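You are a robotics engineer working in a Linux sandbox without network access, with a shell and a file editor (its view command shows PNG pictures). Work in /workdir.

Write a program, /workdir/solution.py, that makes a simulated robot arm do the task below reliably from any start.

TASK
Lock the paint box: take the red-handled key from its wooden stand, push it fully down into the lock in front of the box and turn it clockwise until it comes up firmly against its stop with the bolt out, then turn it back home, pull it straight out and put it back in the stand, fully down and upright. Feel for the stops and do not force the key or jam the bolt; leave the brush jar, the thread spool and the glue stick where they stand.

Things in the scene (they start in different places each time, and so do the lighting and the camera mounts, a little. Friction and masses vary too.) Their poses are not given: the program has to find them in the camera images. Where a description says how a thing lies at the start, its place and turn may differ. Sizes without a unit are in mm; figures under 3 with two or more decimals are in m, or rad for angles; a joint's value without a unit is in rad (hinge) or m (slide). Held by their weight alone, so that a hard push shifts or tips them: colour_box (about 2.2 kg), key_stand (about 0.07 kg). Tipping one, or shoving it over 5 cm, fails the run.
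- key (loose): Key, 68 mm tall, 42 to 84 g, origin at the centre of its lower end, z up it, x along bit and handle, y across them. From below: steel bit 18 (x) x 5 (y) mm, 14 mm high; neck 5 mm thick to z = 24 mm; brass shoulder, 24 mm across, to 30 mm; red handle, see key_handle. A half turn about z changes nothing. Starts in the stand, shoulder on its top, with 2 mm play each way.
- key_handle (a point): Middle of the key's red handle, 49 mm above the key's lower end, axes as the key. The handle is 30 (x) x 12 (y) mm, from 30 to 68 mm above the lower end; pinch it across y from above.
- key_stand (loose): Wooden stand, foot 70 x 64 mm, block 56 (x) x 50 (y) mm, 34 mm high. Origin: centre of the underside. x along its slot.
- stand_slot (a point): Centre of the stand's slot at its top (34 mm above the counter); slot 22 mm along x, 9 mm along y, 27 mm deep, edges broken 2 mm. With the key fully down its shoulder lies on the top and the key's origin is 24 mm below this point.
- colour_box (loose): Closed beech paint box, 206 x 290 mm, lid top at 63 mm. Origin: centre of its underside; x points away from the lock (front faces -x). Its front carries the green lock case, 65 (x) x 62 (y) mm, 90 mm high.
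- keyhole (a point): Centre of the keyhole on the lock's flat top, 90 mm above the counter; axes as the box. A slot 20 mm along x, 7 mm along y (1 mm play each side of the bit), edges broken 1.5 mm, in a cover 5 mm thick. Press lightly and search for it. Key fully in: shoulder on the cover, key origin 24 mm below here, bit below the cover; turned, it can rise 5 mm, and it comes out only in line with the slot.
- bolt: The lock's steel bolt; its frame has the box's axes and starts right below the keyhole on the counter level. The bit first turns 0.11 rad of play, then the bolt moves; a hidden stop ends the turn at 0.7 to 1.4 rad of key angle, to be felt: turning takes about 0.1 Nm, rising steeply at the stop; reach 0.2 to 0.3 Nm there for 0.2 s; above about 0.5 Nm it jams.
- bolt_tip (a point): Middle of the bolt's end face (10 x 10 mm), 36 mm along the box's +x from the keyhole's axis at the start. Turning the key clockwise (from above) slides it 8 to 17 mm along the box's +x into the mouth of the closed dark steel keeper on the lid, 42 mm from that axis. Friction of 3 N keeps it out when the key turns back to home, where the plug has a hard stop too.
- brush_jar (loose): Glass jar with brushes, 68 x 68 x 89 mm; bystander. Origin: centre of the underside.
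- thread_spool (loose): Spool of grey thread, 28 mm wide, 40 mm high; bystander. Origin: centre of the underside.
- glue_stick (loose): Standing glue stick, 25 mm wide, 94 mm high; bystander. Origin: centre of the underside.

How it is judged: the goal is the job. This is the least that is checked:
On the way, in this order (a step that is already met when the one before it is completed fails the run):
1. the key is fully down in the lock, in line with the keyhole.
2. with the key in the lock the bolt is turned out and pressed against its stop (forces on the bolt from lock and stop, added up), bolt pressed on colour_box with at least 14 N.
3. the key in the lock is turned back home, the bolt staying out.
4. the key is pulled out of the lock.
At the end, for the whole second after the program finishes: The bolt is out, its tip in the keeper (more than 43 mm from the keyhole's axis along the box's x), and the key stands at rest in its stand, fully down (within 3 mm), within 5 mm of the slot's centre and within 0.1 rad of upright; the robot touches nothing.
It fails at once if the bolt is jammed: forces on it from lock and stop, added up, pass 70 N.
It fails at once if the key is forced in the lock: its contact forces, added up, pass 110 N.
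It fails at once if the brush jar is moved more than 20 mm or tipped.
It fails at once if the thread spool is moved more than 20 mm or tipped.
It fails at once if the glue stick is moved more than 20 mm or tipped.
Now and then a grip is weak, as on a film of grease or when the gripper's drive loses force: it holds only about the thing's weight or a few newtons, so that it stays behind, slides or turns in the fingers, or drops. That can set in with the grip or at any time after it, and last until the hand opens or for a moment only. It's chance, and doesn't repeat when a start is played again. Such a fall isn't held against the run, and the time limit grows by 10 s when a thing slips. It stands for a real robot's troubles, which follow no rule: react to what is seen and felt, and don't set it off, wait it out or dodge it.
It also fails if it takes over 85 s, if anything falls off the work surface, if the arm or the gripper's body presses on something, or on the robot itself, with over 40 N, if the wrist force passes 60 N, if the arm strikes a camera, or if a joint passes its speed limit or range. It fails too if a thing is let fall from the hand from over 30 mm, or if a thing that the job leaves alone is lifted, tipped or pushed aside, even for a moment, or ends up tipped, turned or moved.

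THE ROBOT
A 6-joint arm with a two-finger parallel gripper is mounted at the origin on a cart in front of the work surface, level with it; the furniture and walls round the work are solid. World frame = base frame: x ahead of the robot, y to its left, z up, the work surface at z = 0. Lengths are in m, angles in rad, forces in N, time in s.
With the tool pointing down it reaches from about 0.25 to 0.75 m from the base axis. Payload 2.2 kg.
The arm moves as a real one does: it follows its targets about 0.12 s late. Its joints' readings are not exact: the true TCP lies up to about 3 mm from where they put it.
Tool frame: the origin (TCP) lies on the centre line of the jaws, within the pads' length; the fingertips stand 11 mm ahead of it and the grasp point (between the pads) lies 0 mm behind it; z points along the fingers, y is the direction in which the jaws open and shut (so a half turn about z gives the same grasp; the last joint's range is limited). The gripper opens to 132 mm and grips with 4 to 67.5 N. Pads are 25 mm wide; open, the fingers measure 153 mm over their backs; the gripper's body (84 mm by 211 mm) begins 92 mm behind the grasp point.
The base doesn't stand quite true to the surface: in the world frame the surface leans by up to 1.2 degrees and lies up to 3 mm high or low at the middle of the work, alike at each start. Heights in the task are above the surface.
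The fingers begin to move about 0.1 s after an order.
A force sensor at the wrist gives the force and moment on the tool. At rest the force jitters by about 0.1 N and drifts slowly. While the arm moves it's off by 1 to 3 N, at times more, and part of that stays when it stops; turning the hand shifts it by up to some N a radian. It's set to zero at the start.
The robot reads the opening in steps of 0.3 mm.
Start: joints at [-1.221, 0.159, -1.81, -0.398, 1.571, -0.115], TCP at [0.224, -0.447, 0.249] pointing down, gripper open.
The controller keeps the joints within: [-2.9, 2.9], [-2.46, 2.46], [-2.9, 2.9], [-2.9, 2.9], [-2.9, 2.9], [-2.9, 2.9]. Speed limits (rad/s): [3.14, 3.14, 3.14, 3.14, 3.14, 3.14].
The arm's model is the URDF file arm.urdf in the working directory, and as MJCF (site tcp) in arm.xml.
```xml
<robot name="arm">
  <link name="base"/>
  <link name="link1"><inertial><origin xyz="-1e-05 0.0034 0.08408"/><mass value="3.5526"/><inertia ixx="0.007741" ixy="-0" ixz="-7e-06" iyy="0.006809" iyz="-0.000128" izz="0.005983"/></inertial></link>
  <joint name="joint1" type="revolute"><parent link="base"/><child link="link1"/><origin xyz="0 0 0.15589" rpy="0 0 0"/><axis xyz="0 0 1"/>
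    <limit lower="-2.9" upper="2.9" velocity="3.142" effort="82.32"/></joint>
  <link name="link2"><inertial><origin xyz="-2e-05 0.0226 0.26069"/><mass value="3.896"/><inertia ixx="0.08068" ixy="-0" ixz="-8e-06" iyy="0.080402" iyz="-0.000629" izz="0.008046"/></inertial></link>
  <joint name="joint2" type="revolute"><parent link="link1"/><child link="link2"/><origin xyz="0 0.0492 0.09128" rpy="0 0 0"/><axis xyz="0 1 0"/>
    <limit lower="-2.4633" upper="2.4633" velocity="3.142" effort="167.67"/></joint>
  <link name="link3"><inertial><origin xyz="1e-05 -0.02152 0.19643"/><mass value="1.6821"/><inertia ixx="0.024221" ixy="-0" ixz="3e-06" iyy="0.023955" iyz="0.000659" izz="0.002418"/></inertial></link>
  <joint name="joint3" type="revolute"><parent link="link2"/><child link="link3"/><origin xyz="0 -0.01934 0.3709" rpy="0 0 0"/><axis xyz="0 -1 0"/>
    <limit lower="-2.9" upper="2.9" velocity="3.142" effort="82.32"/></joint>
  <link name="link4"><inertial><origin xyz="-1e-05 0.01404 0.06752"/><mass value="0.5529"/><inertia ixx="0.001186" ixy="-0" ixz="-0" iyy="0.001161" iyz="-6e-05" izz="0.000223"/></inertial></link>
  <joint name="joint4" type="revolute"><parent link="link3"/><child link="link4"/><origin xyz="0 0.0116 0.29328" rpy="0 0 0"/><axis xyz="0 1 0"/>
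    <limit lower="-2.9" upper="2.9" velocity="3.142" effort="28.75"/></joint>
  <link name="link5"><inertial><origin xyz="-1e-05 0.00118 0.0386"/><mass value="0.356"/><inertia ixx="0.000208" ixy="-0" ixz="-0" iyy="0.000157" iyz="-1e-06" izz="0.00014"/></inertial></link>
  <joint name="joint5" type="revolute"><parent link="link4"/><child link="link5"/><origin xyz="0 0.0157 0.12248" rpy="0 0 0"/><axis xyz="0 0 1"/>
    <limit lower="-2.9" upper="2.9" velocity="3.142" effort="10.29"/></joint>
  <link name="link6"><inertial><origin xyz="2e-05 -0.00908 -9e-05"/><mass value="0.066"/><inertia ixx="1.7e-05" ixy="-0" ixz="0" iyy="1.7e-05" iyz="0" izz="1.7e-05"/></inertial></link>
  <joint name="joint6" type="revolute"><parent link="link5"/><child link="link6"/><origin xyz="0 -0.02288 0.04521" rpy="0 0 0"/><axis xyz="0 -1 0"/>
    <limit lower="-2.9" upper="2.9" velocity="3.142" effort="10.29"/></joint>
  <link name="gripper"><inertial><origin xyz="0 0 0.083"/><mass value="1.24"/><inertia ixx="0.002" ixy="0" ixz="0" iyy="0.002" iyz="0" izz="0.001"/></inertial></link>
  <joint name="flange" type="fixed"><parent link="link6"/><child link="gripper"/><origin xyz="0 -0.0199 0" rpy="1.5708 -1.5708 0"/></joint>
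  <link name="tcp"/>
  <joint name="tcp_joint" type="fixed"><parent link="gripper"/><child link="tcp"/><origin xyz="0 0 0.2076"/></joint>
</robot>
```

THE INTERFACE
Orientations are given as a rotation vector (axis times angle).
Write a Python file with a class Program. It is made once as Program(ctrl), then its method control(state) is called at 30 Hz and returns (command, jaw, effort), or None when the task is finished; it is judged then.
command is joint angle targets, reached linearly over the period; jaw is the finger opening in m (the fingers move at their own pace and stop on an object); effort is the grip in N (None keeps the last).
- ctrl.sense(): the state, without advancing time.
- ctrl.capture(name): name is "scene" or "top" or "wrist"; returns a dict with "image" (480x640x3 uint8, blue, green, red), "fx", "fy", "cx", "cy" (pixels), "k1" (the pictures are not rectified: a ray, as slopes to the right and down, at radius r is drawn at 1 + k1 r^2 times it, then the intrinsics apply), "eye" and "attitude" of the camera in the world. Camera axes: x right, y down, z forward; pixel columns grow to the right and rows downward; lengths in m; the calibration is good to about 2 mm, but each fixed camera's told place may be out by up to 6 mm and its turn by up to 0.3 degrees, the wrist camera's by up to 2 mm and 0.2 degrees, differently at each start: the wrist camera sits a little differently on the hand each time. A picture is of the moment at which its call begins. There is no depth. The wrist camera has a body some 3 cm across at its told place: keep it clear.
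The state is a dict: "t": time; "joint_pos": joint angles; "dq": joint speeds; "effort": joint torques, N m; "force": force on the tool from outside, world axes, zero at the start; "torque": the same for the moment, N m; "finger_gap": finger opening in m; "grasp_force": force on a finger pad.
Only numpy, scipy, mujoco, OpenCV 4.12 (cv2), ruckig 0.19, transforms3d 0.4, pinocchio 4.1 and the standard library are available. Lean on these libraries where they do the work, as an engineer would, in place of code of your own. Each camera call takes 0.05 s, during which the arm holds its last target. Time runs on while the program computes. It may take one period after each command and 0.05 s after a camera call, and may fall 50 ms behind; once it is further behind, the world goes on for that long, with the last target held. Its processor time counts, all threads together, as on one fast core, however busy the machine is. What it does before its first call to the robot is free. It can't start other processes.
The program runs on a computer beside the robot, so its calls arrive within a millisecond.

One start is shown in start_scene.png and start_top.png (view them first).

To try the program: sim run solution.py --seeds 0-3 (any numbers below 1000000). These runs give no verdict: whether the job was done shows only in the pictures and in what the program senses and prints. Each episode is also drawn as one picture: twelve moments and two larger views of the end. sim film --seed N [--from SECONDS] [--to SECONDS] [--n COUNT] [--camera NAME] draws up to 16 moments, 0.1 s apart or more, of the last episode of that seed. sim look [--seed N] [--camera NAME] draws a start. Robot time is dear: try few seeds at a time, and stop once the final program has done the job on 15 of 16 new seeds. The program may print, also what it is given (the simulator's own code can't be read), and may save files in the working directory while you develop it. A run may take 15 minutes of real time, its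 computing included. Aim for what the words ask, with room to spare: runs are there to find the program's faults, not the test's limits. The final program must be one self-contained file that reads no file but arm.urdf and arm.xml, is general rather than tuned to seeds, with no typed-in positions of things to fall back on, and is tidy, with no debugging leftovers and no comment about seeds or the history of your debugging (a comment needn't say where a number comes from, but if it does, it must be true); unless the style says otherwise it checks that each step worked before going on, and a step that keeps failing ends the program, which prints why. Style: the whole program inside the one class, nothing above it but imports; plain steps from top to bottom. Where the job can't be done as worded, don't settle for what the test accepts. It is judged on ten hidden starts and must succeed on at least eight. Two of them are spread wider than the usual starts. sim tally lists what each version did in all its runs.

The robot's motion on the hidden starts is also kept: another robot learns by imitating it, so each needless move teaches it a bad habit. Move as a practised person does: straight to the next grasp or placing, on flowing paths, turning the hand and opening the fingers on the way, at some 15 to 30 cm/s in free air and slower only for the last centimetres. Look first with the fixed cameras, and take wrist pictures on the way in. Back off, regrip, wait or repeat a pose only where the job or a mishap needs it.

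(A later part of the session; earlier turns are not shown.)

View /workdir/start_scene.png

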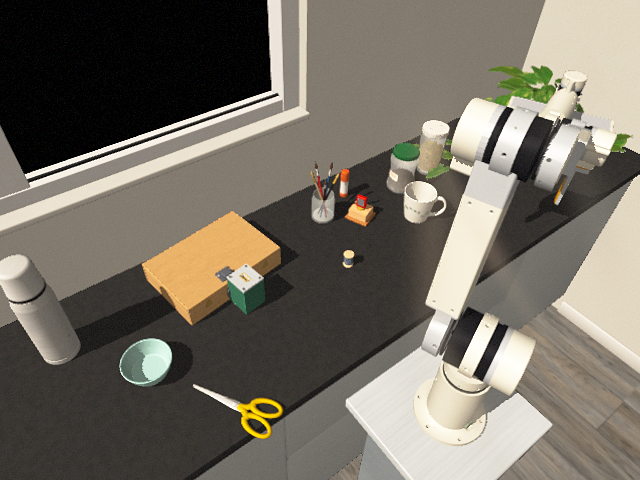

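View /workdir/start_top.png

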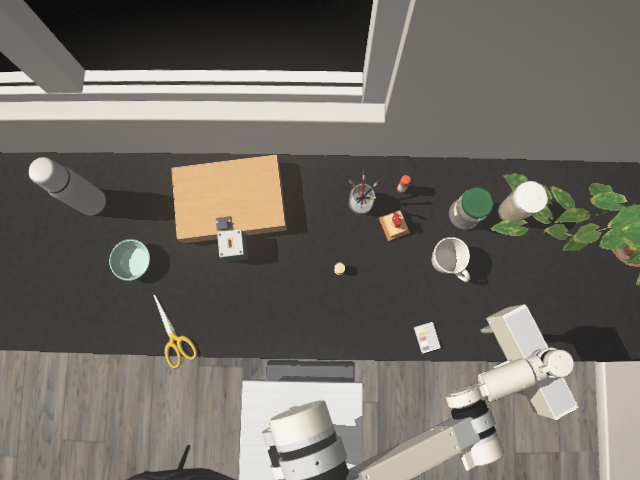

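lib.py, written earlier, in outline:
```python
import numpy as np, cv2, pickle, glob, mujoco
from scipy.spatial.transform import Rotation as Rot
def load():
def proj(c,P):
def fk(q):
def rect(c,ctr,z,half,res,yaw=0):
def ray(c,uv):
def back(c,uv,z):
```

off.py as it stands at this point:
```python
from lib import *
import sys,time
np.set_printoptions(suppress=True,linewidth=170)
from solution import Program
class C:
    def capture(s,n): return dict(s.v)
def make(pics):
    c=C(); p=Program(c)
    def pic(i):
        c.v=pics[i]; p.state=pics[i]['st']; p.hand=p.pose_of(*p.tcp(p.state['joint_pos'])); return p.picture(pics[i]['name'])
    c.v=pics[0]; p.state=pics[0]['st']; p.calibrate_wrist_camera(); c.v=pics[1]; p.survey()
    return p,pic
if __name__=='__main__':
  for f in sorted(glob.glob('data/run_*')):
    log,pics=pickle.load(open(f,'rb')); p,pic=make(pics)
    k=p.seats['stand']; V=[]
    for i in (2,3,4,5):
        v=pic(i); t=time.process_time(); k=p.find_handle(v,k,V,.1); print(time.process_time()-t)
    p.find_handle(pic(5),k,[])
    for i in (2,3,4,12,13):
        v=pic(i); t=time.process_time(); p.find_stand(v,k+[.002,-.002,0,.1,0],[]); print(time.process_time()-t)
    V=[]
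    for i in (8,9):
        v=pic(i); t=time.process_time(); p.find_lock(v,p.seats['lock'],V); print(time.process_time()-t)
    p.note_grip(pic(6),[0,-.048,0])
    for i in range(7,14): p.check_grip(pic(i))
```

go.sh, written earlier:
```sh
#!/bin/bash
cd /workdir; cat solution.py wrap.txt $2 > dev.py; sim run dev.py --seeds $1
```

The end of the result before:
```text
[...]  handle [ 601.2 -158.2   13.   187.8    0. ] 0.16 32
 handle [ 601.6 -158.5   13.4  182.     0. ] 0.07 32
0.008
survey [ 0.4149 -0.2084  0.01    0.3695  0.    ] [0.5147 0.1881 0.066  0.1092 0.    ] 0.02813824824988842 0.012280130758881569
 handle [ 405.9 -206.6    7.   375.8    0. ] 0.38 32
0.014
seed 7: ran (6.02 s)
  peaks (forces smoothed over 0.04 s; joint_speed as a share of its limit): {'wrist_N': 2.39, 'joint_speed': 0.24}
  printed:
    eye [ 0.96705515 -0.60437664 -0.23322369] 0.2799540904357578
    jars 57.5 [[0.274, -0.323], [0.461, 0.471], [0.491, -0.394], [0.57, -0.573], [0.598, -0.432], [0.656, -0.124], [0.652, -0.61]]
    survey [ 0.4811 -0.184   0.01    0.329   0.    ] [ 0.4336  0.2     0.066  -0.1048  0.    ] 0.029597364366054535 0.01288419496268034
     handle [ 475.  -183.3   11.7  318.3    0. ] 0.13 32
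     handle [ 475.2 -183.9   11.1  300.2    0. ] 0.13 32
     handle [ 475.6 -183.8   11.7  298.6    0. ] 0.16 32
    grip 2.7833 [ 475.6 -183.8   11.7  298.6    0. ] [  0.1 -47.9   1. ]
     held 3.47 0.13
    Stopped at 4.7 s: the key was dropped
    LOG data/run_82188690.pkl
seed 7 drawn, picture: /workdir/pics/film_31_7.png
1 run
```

```bash
cd /workdir; cat > drop2.txt <<'E'
_B2 = Program
class Program(_B2):
    _n = 0
    def move_key(s, a, b):
        try: yield from _B2.move_key(s, a, b)
        except RuntimeError: pass
        s.jaw = .08; p = s.planned(); print('drop at', s.hand)
        s.move_across(p); s.move_height(.2, .2); yield from s.arrive(.002); s.picture()
        s.move_across(p - [0, .1, 0, 0, 0]); s.move_height(.16, .2); yield from s.arrive(.002); s.picture(); s.picture('scene')
        raise RuntimeError('done')
    def control(s, st):
        r = _B2.control(s, st)
        if r is None: return None
        if s._n == 0 and st['t'] > 3.5 and s.holding() and s.way_left() > .1 and s.hand[1] > s.seats['stand'][1] + .08: s._n = 1
        if 0 < s._n < 5: s._n += 1; return r[0], .016, r[2]
        return r
E
./go.sh 7,8,9,14 drop2.txt | grep -e seed -e LOG -e drop | tee o.txt; python - <<'E'
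from lib import *
T=[]
for l in open('o.txt'):
    if 'LOG' in l:
        log,pics=pickle.load(open(l.split()[1],'rb')); T.append(np.hstack([p['image'] for p in pics[-3:]]))
cv2.imwrite('pics/a.png',np.vstack(T))
E
```

View /workdir/pics/a.png

```text
seed 7: ran (9.8 s)
    drop at [ 0.45990477 -0.01989742  0.17500354  0.11164147 -0.00318697]
    LOG data/run_125685144.pkl
seed 8: ran (8.23 s)
    drop at [ 0.41285161 -0.10629729  0.17426728 -0.05625937 -0.00212814]
    LOG data/run_123562157.pkl
seed 9: ran (8.37 s)
    drop at [ 0.45106224 -0.0482835   0.17520742  0.25199685 -0.00560316]
    LOG data/run_124468779.pkl
seed 14: ran (8.7 s)
    drop at [ 0.54847999  0.0032679   0.17598309  0.15555391 -0.0025834 ]
    LOG data/run_119081945.pkl
seed 7 drawn, picture: /workdir/pics/film_35_7.png
seed 8 drawn, picture: /workdir/pics/film_35_8.png
seed 9 drawn, picture: /workdir/pics/film_35_9.png
seed 14 drawn, picture: /workdir/pics/film_35_14.png
```

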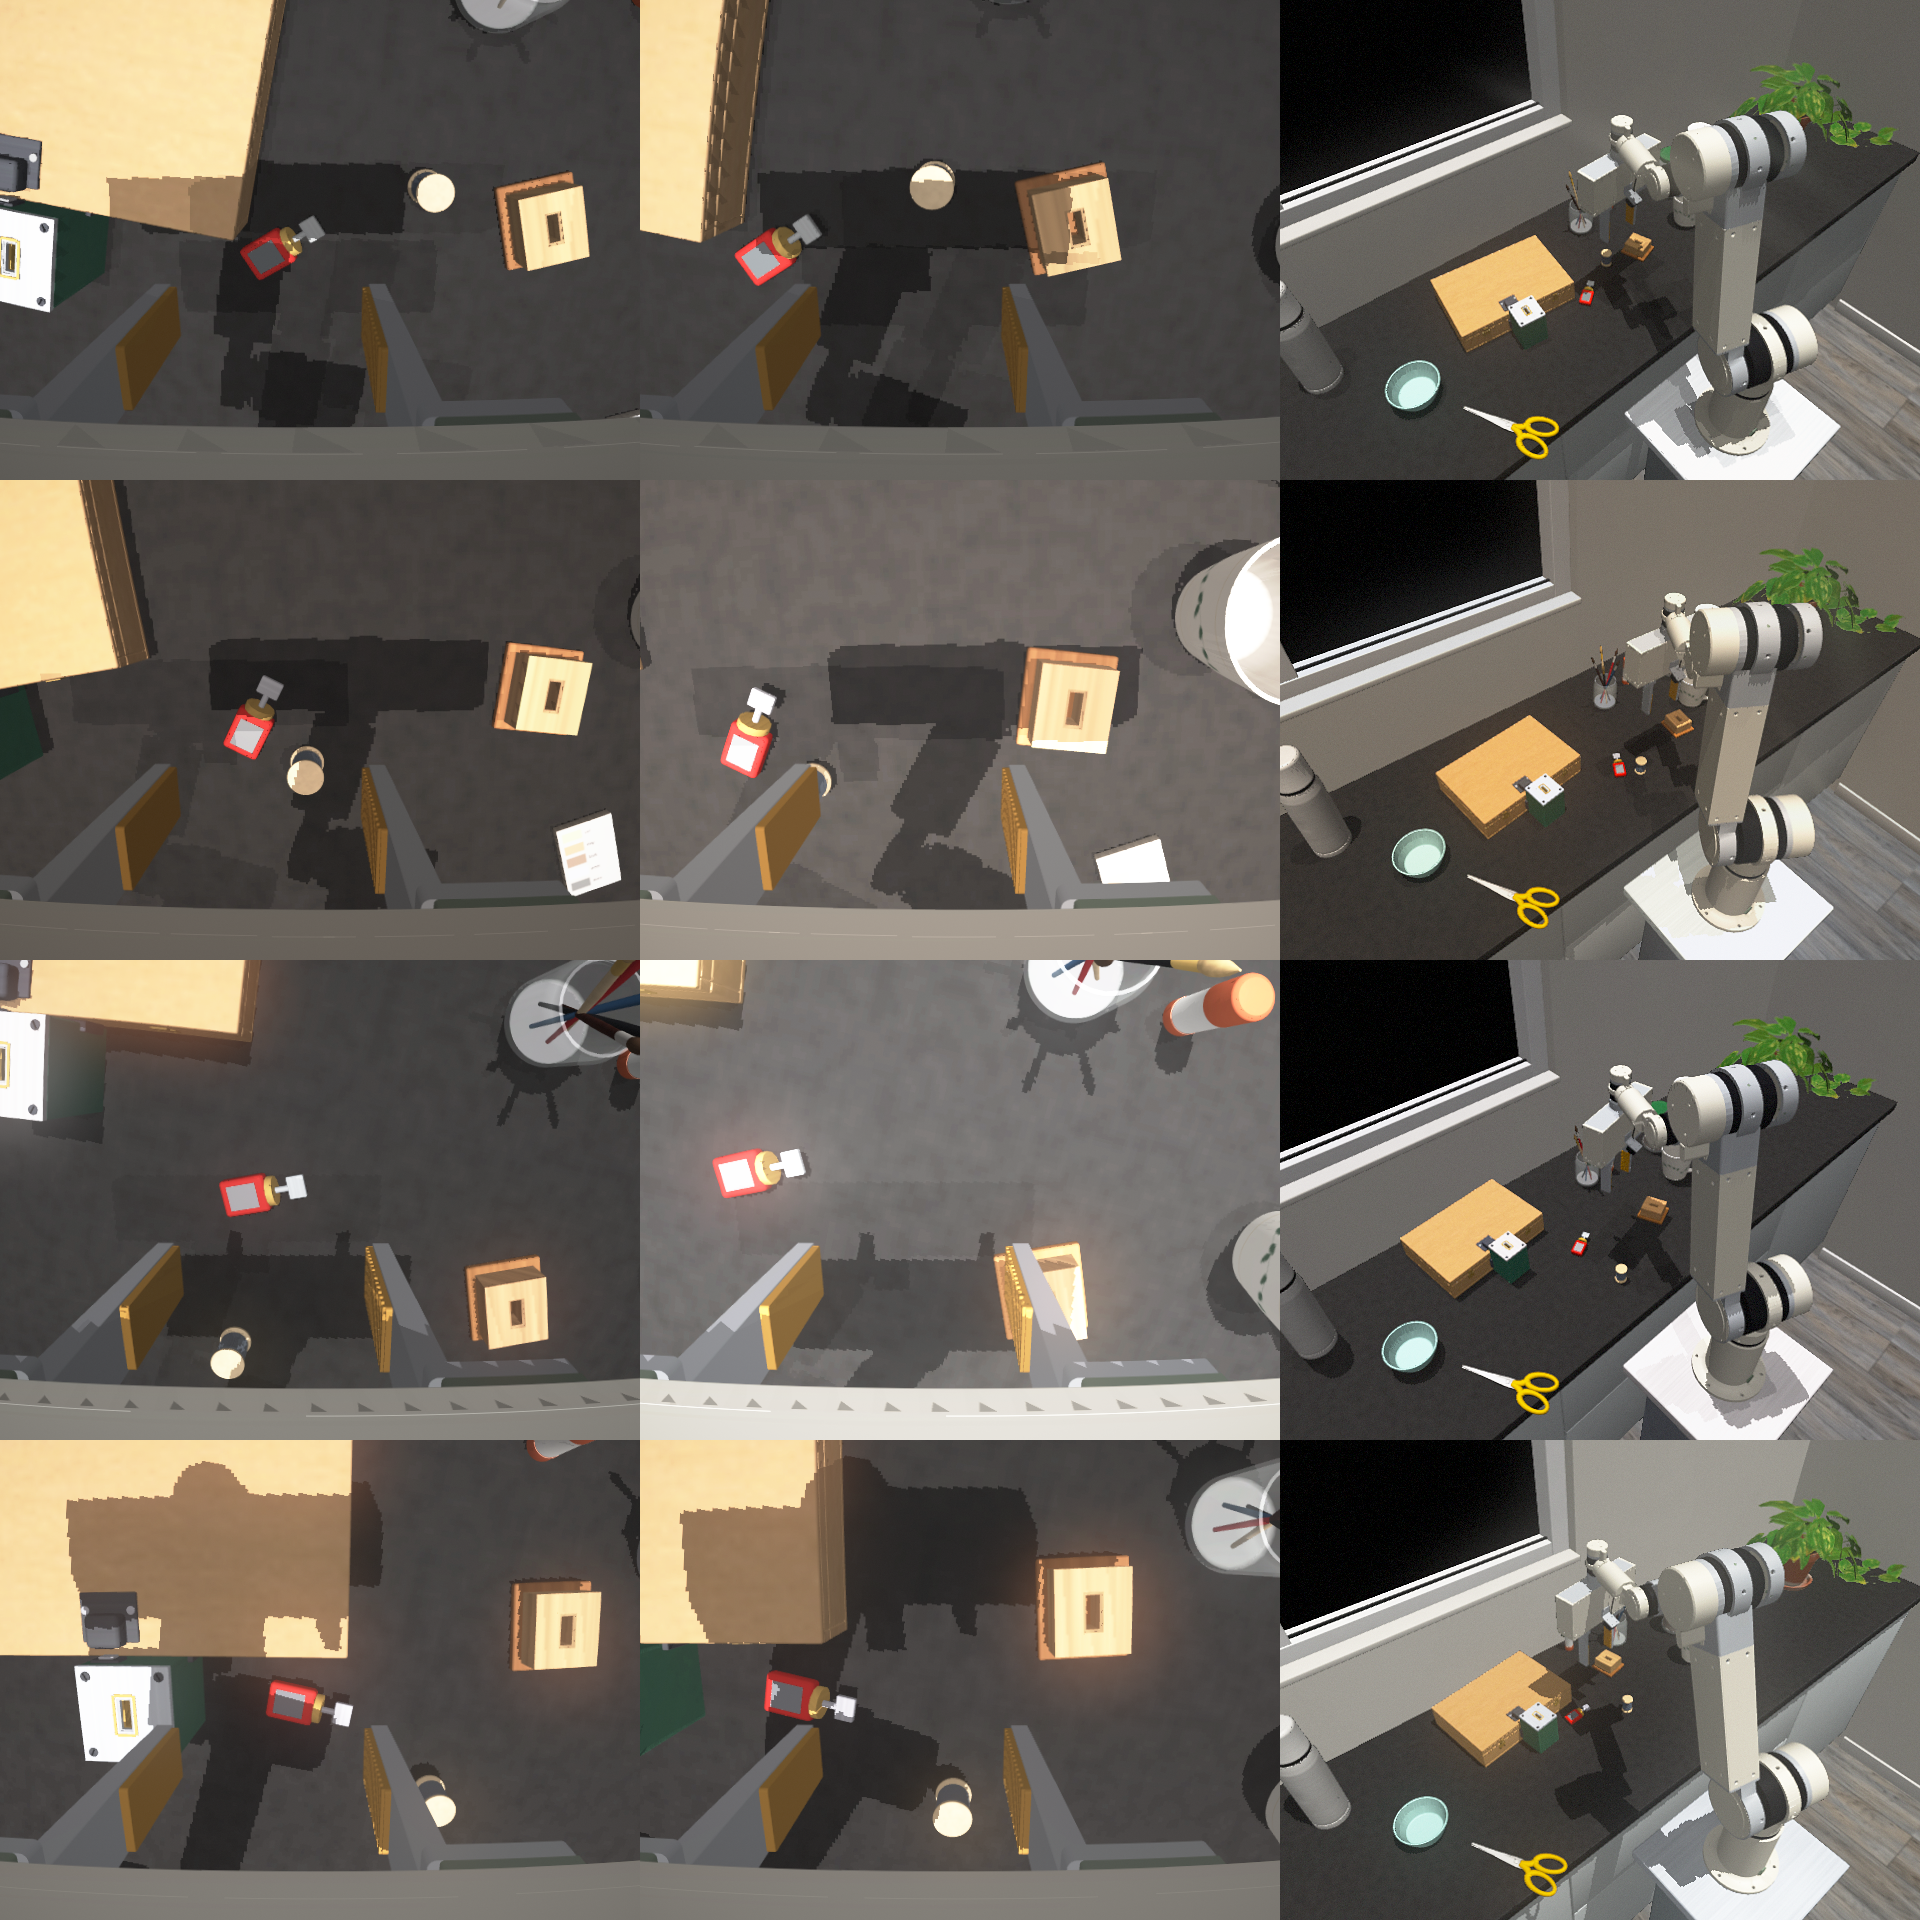

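```bash
cd /workdir; cat > e2.py <<'E'
from off import *
from scipy.optimize import least_squares
import io,contextlib
for l in open('o.txt'):
    if 'LOG' not in l: continue
    log,pics=pickle.load(open(l.split()[1],'rb'))
    with contextlib.redirect_stdout(io.StringIO()): p,pic=make(pics)
    V=[pic(len(pics)-3),pic(len(pics)-2)]; H=p.handle[:,[1,0,2]]
    F=p.redness(*cv2.split(V[0]['image'].astype(np.float32))); n,lab,st,ce=cv2.connectedComponentsWithStats((F>60).astype(np.uint8))
    i=1+np.argmax(st[1:,4]*(abs(ce[1:,0]-280)<100)); c=p.on_level(V[0],ce[i],.012)[0]
    O=[p.outline(v,c+p.corners((-.02,.02),(-.02,.02),(0,)),p.redness,15) for v in V]
    R=[]
    for yaw in np.arange(8)*np.pi/4:
        def pose(v): q=np.r_[0,0,0,v[3:]]; q[:3]=v[:3]-p.rotation(q)@[0,0,.049]; return q
        r=least_squares(lambda v:np.concatenate([p.silhouette(w,p.placed(H,pose(v)),.0028)-o for w,o in zip(V,O)]),np.r_[c,yaw,-np.pi/2],x_scale=[1,1,1,50,50],loss='soft_l1',f_scale=.4)
        R.append((r.cost,r.x))
    R.sort(key=lambda a:a[0])
    for c_,x in R[:2]: print(round(c_,2),(x[:3]*1e3).round(1),np.degrees(x[3:]).round(1))
E
python e2.py; sed -n 1,330p solution.py
```

```text
1.76 [429.4  30.6  11. ] [307.  -99.4]
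1.76 [429.4  30.6  11. ] [127.  -80.6]
1.61 [392.7 -35.9  11.6] [-28.6 -99.6]
1.61 [392.7 -35.9  11.6] [151.4 -80.4]
2.97 [443.3  22.8  10.6] [295.  -98.2]
2.97 [443.3  22.8  10.6] [115.  -81.8]
2.05 [507.9  35.4  11.4] [268.2 -99.1]
2.05 [507.9  35.4  11.4] [ 88.2 -80.9]
import itertools
from collections import deque

import cv2
import mujoco
import numpy as np
from ruckig import ControlInterface, InputParameter, OutputParameter, Ruckig, Synchronization
from scipy.optimize import least_squares
from scipy.spatial.transform import Rotation


class Program:
    """Locks the paint box and puts the key back in its stand.

    A pose is (x, y, z, yaw, pitch). The hand's pose is that of the TCP, with
    pitch 0 pointing down. The pose of a seat ("stand" or "lock") is that of a key
    fully down in it. self.held is the key in the hand: (x, z, pitch) from the TCP.
    Steps are generators: each yield is one control period.
    """

    DT = 1 / 30
    TRIES = 4

    # Sizes of things, m.
    SEAT_DEPTH = 0.024
    STAND_TOP = 0.034
    LOCK_TOP = 0.090
    BOX_TOP = 0.063
    BOX_TO_KEYHOLE = 0.138
    BRUSH_TOP = 0.20
    SCREWS = np.array([(x, y, 0.0245) for x in (0.026, -0.026) for y in (0.0245, -0.0245)])
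    SCREW_RADIUS = 0.0032
    HANDLE_ROUNDING = 0.0028
    GRIP_HEIGHT = 0.048
    HOVER = 0.125

    # The hand.
    OPEN = 0.040
    GRIP = 35.0
    LEVER = 0.25

    # Forces, N, and moments, N m.
    TOUCH = 3.0
    STUCK = 20.0
    STOP_MOMENT = 0.26
    HOME_MOMENT = 0.16
    STOP_STIFFNESS = 3.3  # N m/rad, through the pads
    LAG = 0.17  # s from an order until its effect is sensed

    # Spots round a slot at which the key is tried, m.
    SEARCH = 0.001 * np.array([(0, 0), (0, 0), (2.5, 0), (-2.5, 0), (0, 2.5), (0, -2.5),
                               (3, 3), (3, -3), (-3, -3), (-3, 3), (5, 0), (-5, 0)])

    COLOURED = 32
    GOOD_FIT = 0.7  # pixels

    # Directions in a picture along which outlines are measured.
    ANGLES = np.linspace(0, 2 * np.pi, 32, endpoint=False)
    SIDES = np.column_stack([np.cos(ANGLES), np.sin(ANGLES)])

    def __init__(self, ctrl):
        self.ctrl = ctrl
        self.model = mujoco.MjModel.from_xml_path("arm.xml")
        self.data = mujoco.MjData(self.model)
        self.handle = self.corners((-0.01205, 0.01205), (-0.0031, 0.0031), (0.03295, 0.06505))
        self.stand_shape = np.vstack([
            self.corners((-0.035, 0.035), (-0.032, 0.032), (-0.010, -0.004)),
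            self.corners((-0.028, 0.028), (-0.025, 0.025), (self.SEAT_DEPTH,))])
        self.seats = {}
        self.loads = deque(maxlen=6)
        self.steps = self.job()

    def control(self, state):
        self.state = state
        self.hand = self.pose_of(*self.tcp(state["joint_pos"]))
        self.loads.append(np.r_[state["force"], state["torque"]])
        try:
            next(self.steps)
        except StopIteration:
            return None
        except RuntimeError as reason:
            print(f"Stopped at {state['t']:.1f} s: {reason}")
            return None
        return self.next_joints(), self.jaw, self.effort

    # ------------------------------------------------------------------ the job

    def job(self):
        self.start_motion()
        self.calibrate_wrist_camera()
        self.survey()
        yield from self.reach_for_key()
        yield from self.move_key("stand", "lock")
        yield from self.turn_to_stop()
        yield from self.turn_home()
        yield from self.move_key("lock", "stand")
        yield from self.let_go()
        print("The box is locked and the key is back in its stand.")

    def reach_for_key(self):
        """Swing over the key, looking at it on the way in, and grip it."""
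        key = self.seats["stand"]
        self.jaw = self.OPEN
        self.move_across(key)
        self.move_height(key[2] + self.HOVER, 0.08)
        yield from self.expect(lambda: self.way_left() < 0.06, "the hand does not reach the stand")
        key = yield from self.look_at_key(key, height_slack=0.003)
        self.move_across(key)
        yield from self.expect(lambda: self.way_left() < 0.015, "the hand does not reach the stand")
        self.move_height(key[2] + self.GRIP_HEIGHT, 0.15)
        yield from self.expect(lambda: self.hand[2] < key[2] + 0.105, "the hand does not come down")
        key = self.refine_key(key, height_slack=0.004)
        self.seats["stand"] = yield from self.grip_key(key, height_slack=0.004)

    def look_at_key(self, guess, height_slack):
        """Find the upright key, looking again while the hand settles if a picture is unclear."""
        for _ in range(self.TRIES):
            key = self.find_handle(self.picture(), guess, height_slack)
            if key is not None:
                return key
            yield from self.wait_for(self.at_rest, 0.4)
            yield
            height_slack += 0.002
        raise RuntimeError("the key is not standing where it should be")

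    def grip_key(self, key, height_slack):
        """Come down on the upright key and close on its handle; returns the key's pose."""
        for _ in range(self.TRIES):
            self.move_across(key)
            self.move_height(key[2] + self.GRIP_HEIGHT, 0.10)
            yield from self.arrive(0.002)
            self.jaw, self.effort = 0.0, self.GRIP
            yield
            key = self.refine_key(key, height_slack)
            if (yield from self.wait_for(self.gripping, 0.8)):
                yield
                self.note_grip(self.picture(), key)
                print("grip", self.state["t"], (key * 1000).round(1), (self.held * 1000).round(1))
                return key
            yield from self.open_hand()
            key = yield from self.look_at_key(key, 0.0)
        raise RuntimeError("the fingers get no firm grip on the key")

    def regrip(self, seat):
        """Let go of the key where it sits and take it afresh."""
        print(f"The grip is weak: taking the key again in the {seat}.", self.state["t"])
        yield from self.open_hand()
        key = yield from self.look_at_key(np.r_[self.seats[seat][:3], self.hand[3], 0], 0.0)
        key = yield from self.grip_key(key, 0.0)
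        self.seats[seat][:2] = key[:2]

    def move_key(self, source, goal):
        """Take the key from one seat to the other; a key that slips is put back and taken again."""
        for _ in range(2 * self.TRIES):
            if not (yield from self.pull_out(source)):
                if self.holding():
                    yield from self.push_in(source)
                yield from self.regrip(source)
            elif (yield from self.carry(goal)) and (yield from self.push_in(goal)):
                return
            else:
                raise RuntimeError("the key was dropped")
        raise RuntimeError(f"the key does not come out of the {source}")

    def pull_out(self, source):
        """Draw the key straight up; true if it came along, firmly held."""
        if self.slipped or not self.gripping():
            return False
        tare, start = self.load(), self.planned()[2]
        while self.key_in_hand()[2] < self.seats[source][2] + self.SEAT_DEPTH + 0.002:
            self.climb(np.interp(self.planned()[2] - start, [0.001, 0.008], [0.02, 0.10]))
            yield
            if not self.gripping() or self.loads[-1][2] < tare[2] - self.STUCK:
                self.slipped = True
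                break
        self.check_grip(self.picture())
        if self.slipped:
            self.halt_height(self.hand[2])
            yield from self.wait_for(self.at_rest, 1.0)
            self.check_grip(self.picture())
        return not self.slipped

    def carry(self, goal):
        """Swing the key over a seat, looking at both on the way in; false if it is lost."""
        views = []
        tip_height = self.BRUSH_TOP + 0.02 if self.jar_in_the_way(goal) else self.LOCK_TOP + 0.035
        height = tip_height - self.held[1]
        self.move_height(height, 0.2)
        yield from self.expect(lambda: self.planned()[2] > height - 0.08, "the hand does not rise")
        self.move_across(self.hand_for(self.seats[goal]))
        for distance in (0.06, 0.004):
            yield from self.expect(lambda: self.way_left() < distance or not self.holding(),
                                   f"the hand does not reach the {goal}")
            if not self.holding():
                return False
            self.aim(goal, views)
            self.move_height(self.hand_for(self.seats[goal])[2] + self.SEAT_DEPTH + 0.012, 0.12)
            yield
        return True

    def aim(self, goal, views):
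        """Look at a seat and at the key in the hand, and line the two up."""
        view = self.picture()
        find = self.find_lock if goal == "lock" else self.find_stand
        self.seats[goal] = find(view, self.seats[goal], views)
        self.check_grip(view)
        self.move_across(self.hand_for(self.seats[goal]))

    def push_in(self, goal):
        """Lower the key until its shoulder is felt on the seat; false if it is lost.

        A key that lands beside the slot is lifted a little and tried at the next spot.
        """
        for spot in self.SEARCH:
            seat = self.seats[goal].copy()
            seat[:3] = self.placed(np.r_[spot, 0], seat)
            yield from self.lower_into(seat)
            if not self.holding():
                return False
            self.check_grip(self.picture())
            key = self.key_in_hand()
            print("seated", self.state["t"], ((key - seat) * 1000).round(2))
            if key[2] < seat[2] + 0.006:
                self.seats[goal][:3] = *seat[:2], key[2] if not self.slipped else seat[2]
                return True
            self.move_height(self.hand_for(seat)[2] + self.SEAT_DEPTH + 0.005, 0.06)
            yield from self.arrive(0.002)
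            self.aim(goal, [])
        raise RuntimeError(f"the key does not go into the {goal}")

    def lower_into(self, seat):
        """One guarded descent: slow at the slot's mouth and again at the bottom."""
        tare = self.load()
        while self.holding():
            seated = self.hand_for(seat)
            self.move_across(seated)
            to_go = self.planned()[2] - seated[2]
            speed = np.interp(to_go, [0.003, 0.008, 0.017, 0.021, 0.028, 0.07], [0.008, 0.045, 0.045, 0.016, 0.016, 0.15])
            key = self.key_in_hand()
            if key[2] > seat[2] + self.SEAT_DEPTH + 0.003:
                tare = self.load()
                lined_up = np.linalg.norm(key[:2] - seat[:2]) < 0.0015 and np.abs(key[3:] - seat[3:]).max() < 0.04
                if to_go < self.SEAT_DEPTH + 0.006 and not lined_up:
                    speed = 0.0
            elif self.loads[-1][2] - tare[2] > self.TOUCH or to_go < -0.004:
                break
            else:
                self.give_way(seat, tare)
            self.climb(-speed)
            yield
        self.tare = tare
        self.halt_height(self.hand[2] + 0.0004)
        yield

    def give_way(self, seat, tare):
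        """Shift a seat's place towards where it pushes the key; the wrist moment tells that best."""
        moment = (self.loads[-1] - tare)[3:5]
        push = np.array([-moment[1], moment[0]]) / self.LEVER
        seat[:2] += (push - np.clip(push, -3, 3)) * 0.0005 * self.DT

    def turn_to_stop(self):
        """Turn clockwise and hold the bolt firmly against its stop."""
        angle = yield from self.turn_until_felt(1, self.STOP_MOMENT, hold=0.4, free_until=0.6, limit=1.65)
        if angle < 0.6:
            raise RuntimeError(f"the key binds after only {angle:.2f} rad")
        print(f"Bolt on its stop at {angle:.2f} rad.", self.state["t"])

    def turn_home(self):
        """Turn back to the plug's home stop, then take up the play to line up with the slot."""
        angle = yield from self.turn_until_felt(-1, self.HOME_MOMENT, hold=0.06, free_until=-0.05, limit=-0.4)
        print("home", self.state["t"], angle)
        if angle > 0.05:
            raise RuntimeError(f"the key binds {angle:.2f} rad short of home")
        self.move_across(self.hand_for(self.seats["lock"]))
        yield from self.expect(lambda: abs(self.hand[3] - self.seats["lock"][3]) < 0.04,
                               "the key does not line up with the keyhole")

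    def turn_until_felt(self, way, moment, hold, free_until, limit):
        """Turn the key (way 1 is clockwise) until a moment has been held; returns its angle.

        Past the free stretch, or when the key goes stiff, the target leads the hand
        only by as much as would wind a stop up to that moment.
        """
        seat, speed, held_for, regrips = self.seats["lock"], 0.0, 0.0, 0
        deadline = self.state["t"] + 25
        while held_for < hold:
            if self.slipped or not self.gripping():
                regrips += 1
                if regrips > self.TRIES:
                    raise RuntimeError("the key keeps slipping while it is turned")
                yield from self.regrip("lock")
                speed = held_for = 0.0
            angle = seat[3] - self.hand[3]
            if way * (angle - limit) > 0 or self.state["t"] > deadline:
                raise RuntimeError(f"no stop was felt by {angle:.2f} rad")
            load = self.loads[-1] - self.tare
            felt = way * load[5]
            held_for = held_for + self.DT if felt > 0.86 * moment else 0.0
            wanted = (moment - felt) / self.STOP_STIFFNESS / self.LAG
            if felt < 0.75 * moment:
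                wanted = max(wanted, min(0.8, 3 * way * (free_until - angle) + 0.2))
            speed = min(wanted, speed + 4 * self.DT)
            self.give_way(seat, self.tare)
            hand = self.hand_for(seat - [0, 0, 0, angle + way * speed * self.LAG, 0])
            self.halt_across(hand)
            ease = 0.0004 * self.DT * max(load[2] - self.TOUCH, 0)
            self.halt_height(np.clip(self.planned()[2] + ease, hand[2], hand[2] + 0.0012))
            yield
        return angle

    def let_go(self):
        """Release the key, rise clear and check that it stands in the stand."""
        yield from self.open_hand()
        self.move_height(self.hand[2] + 0.07, 0.2)
        yield from self.arrive(0.003)
        key = yield from self.look_at_key(self.seats["stand"], height_slack=0.008)
        print("end", ((key - self.seats["stand"]) * 1000).round(1))
        if np.linalg.norm((key - self.seats["stand"])[:3]) > 0.005:
            raise RuntimeError("the key is not seated in its stand")

    def jar_in_the_way(self, goal):
        start = self.hand[:2]
        path = self.seats[goal][:2] - start
        shares = [((jar - start) @ path / (path @ path + 1e-9), jar) for jar in self.jars]
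        return any(0 < share < 1 and np.linalg.norm(start + share * path - jar) < 0.085 for share, jar in shares)

    # --------------------------------------------------------------------- hand

    def holding(self):
        return self.state["finger_gap"] > 0.008
```

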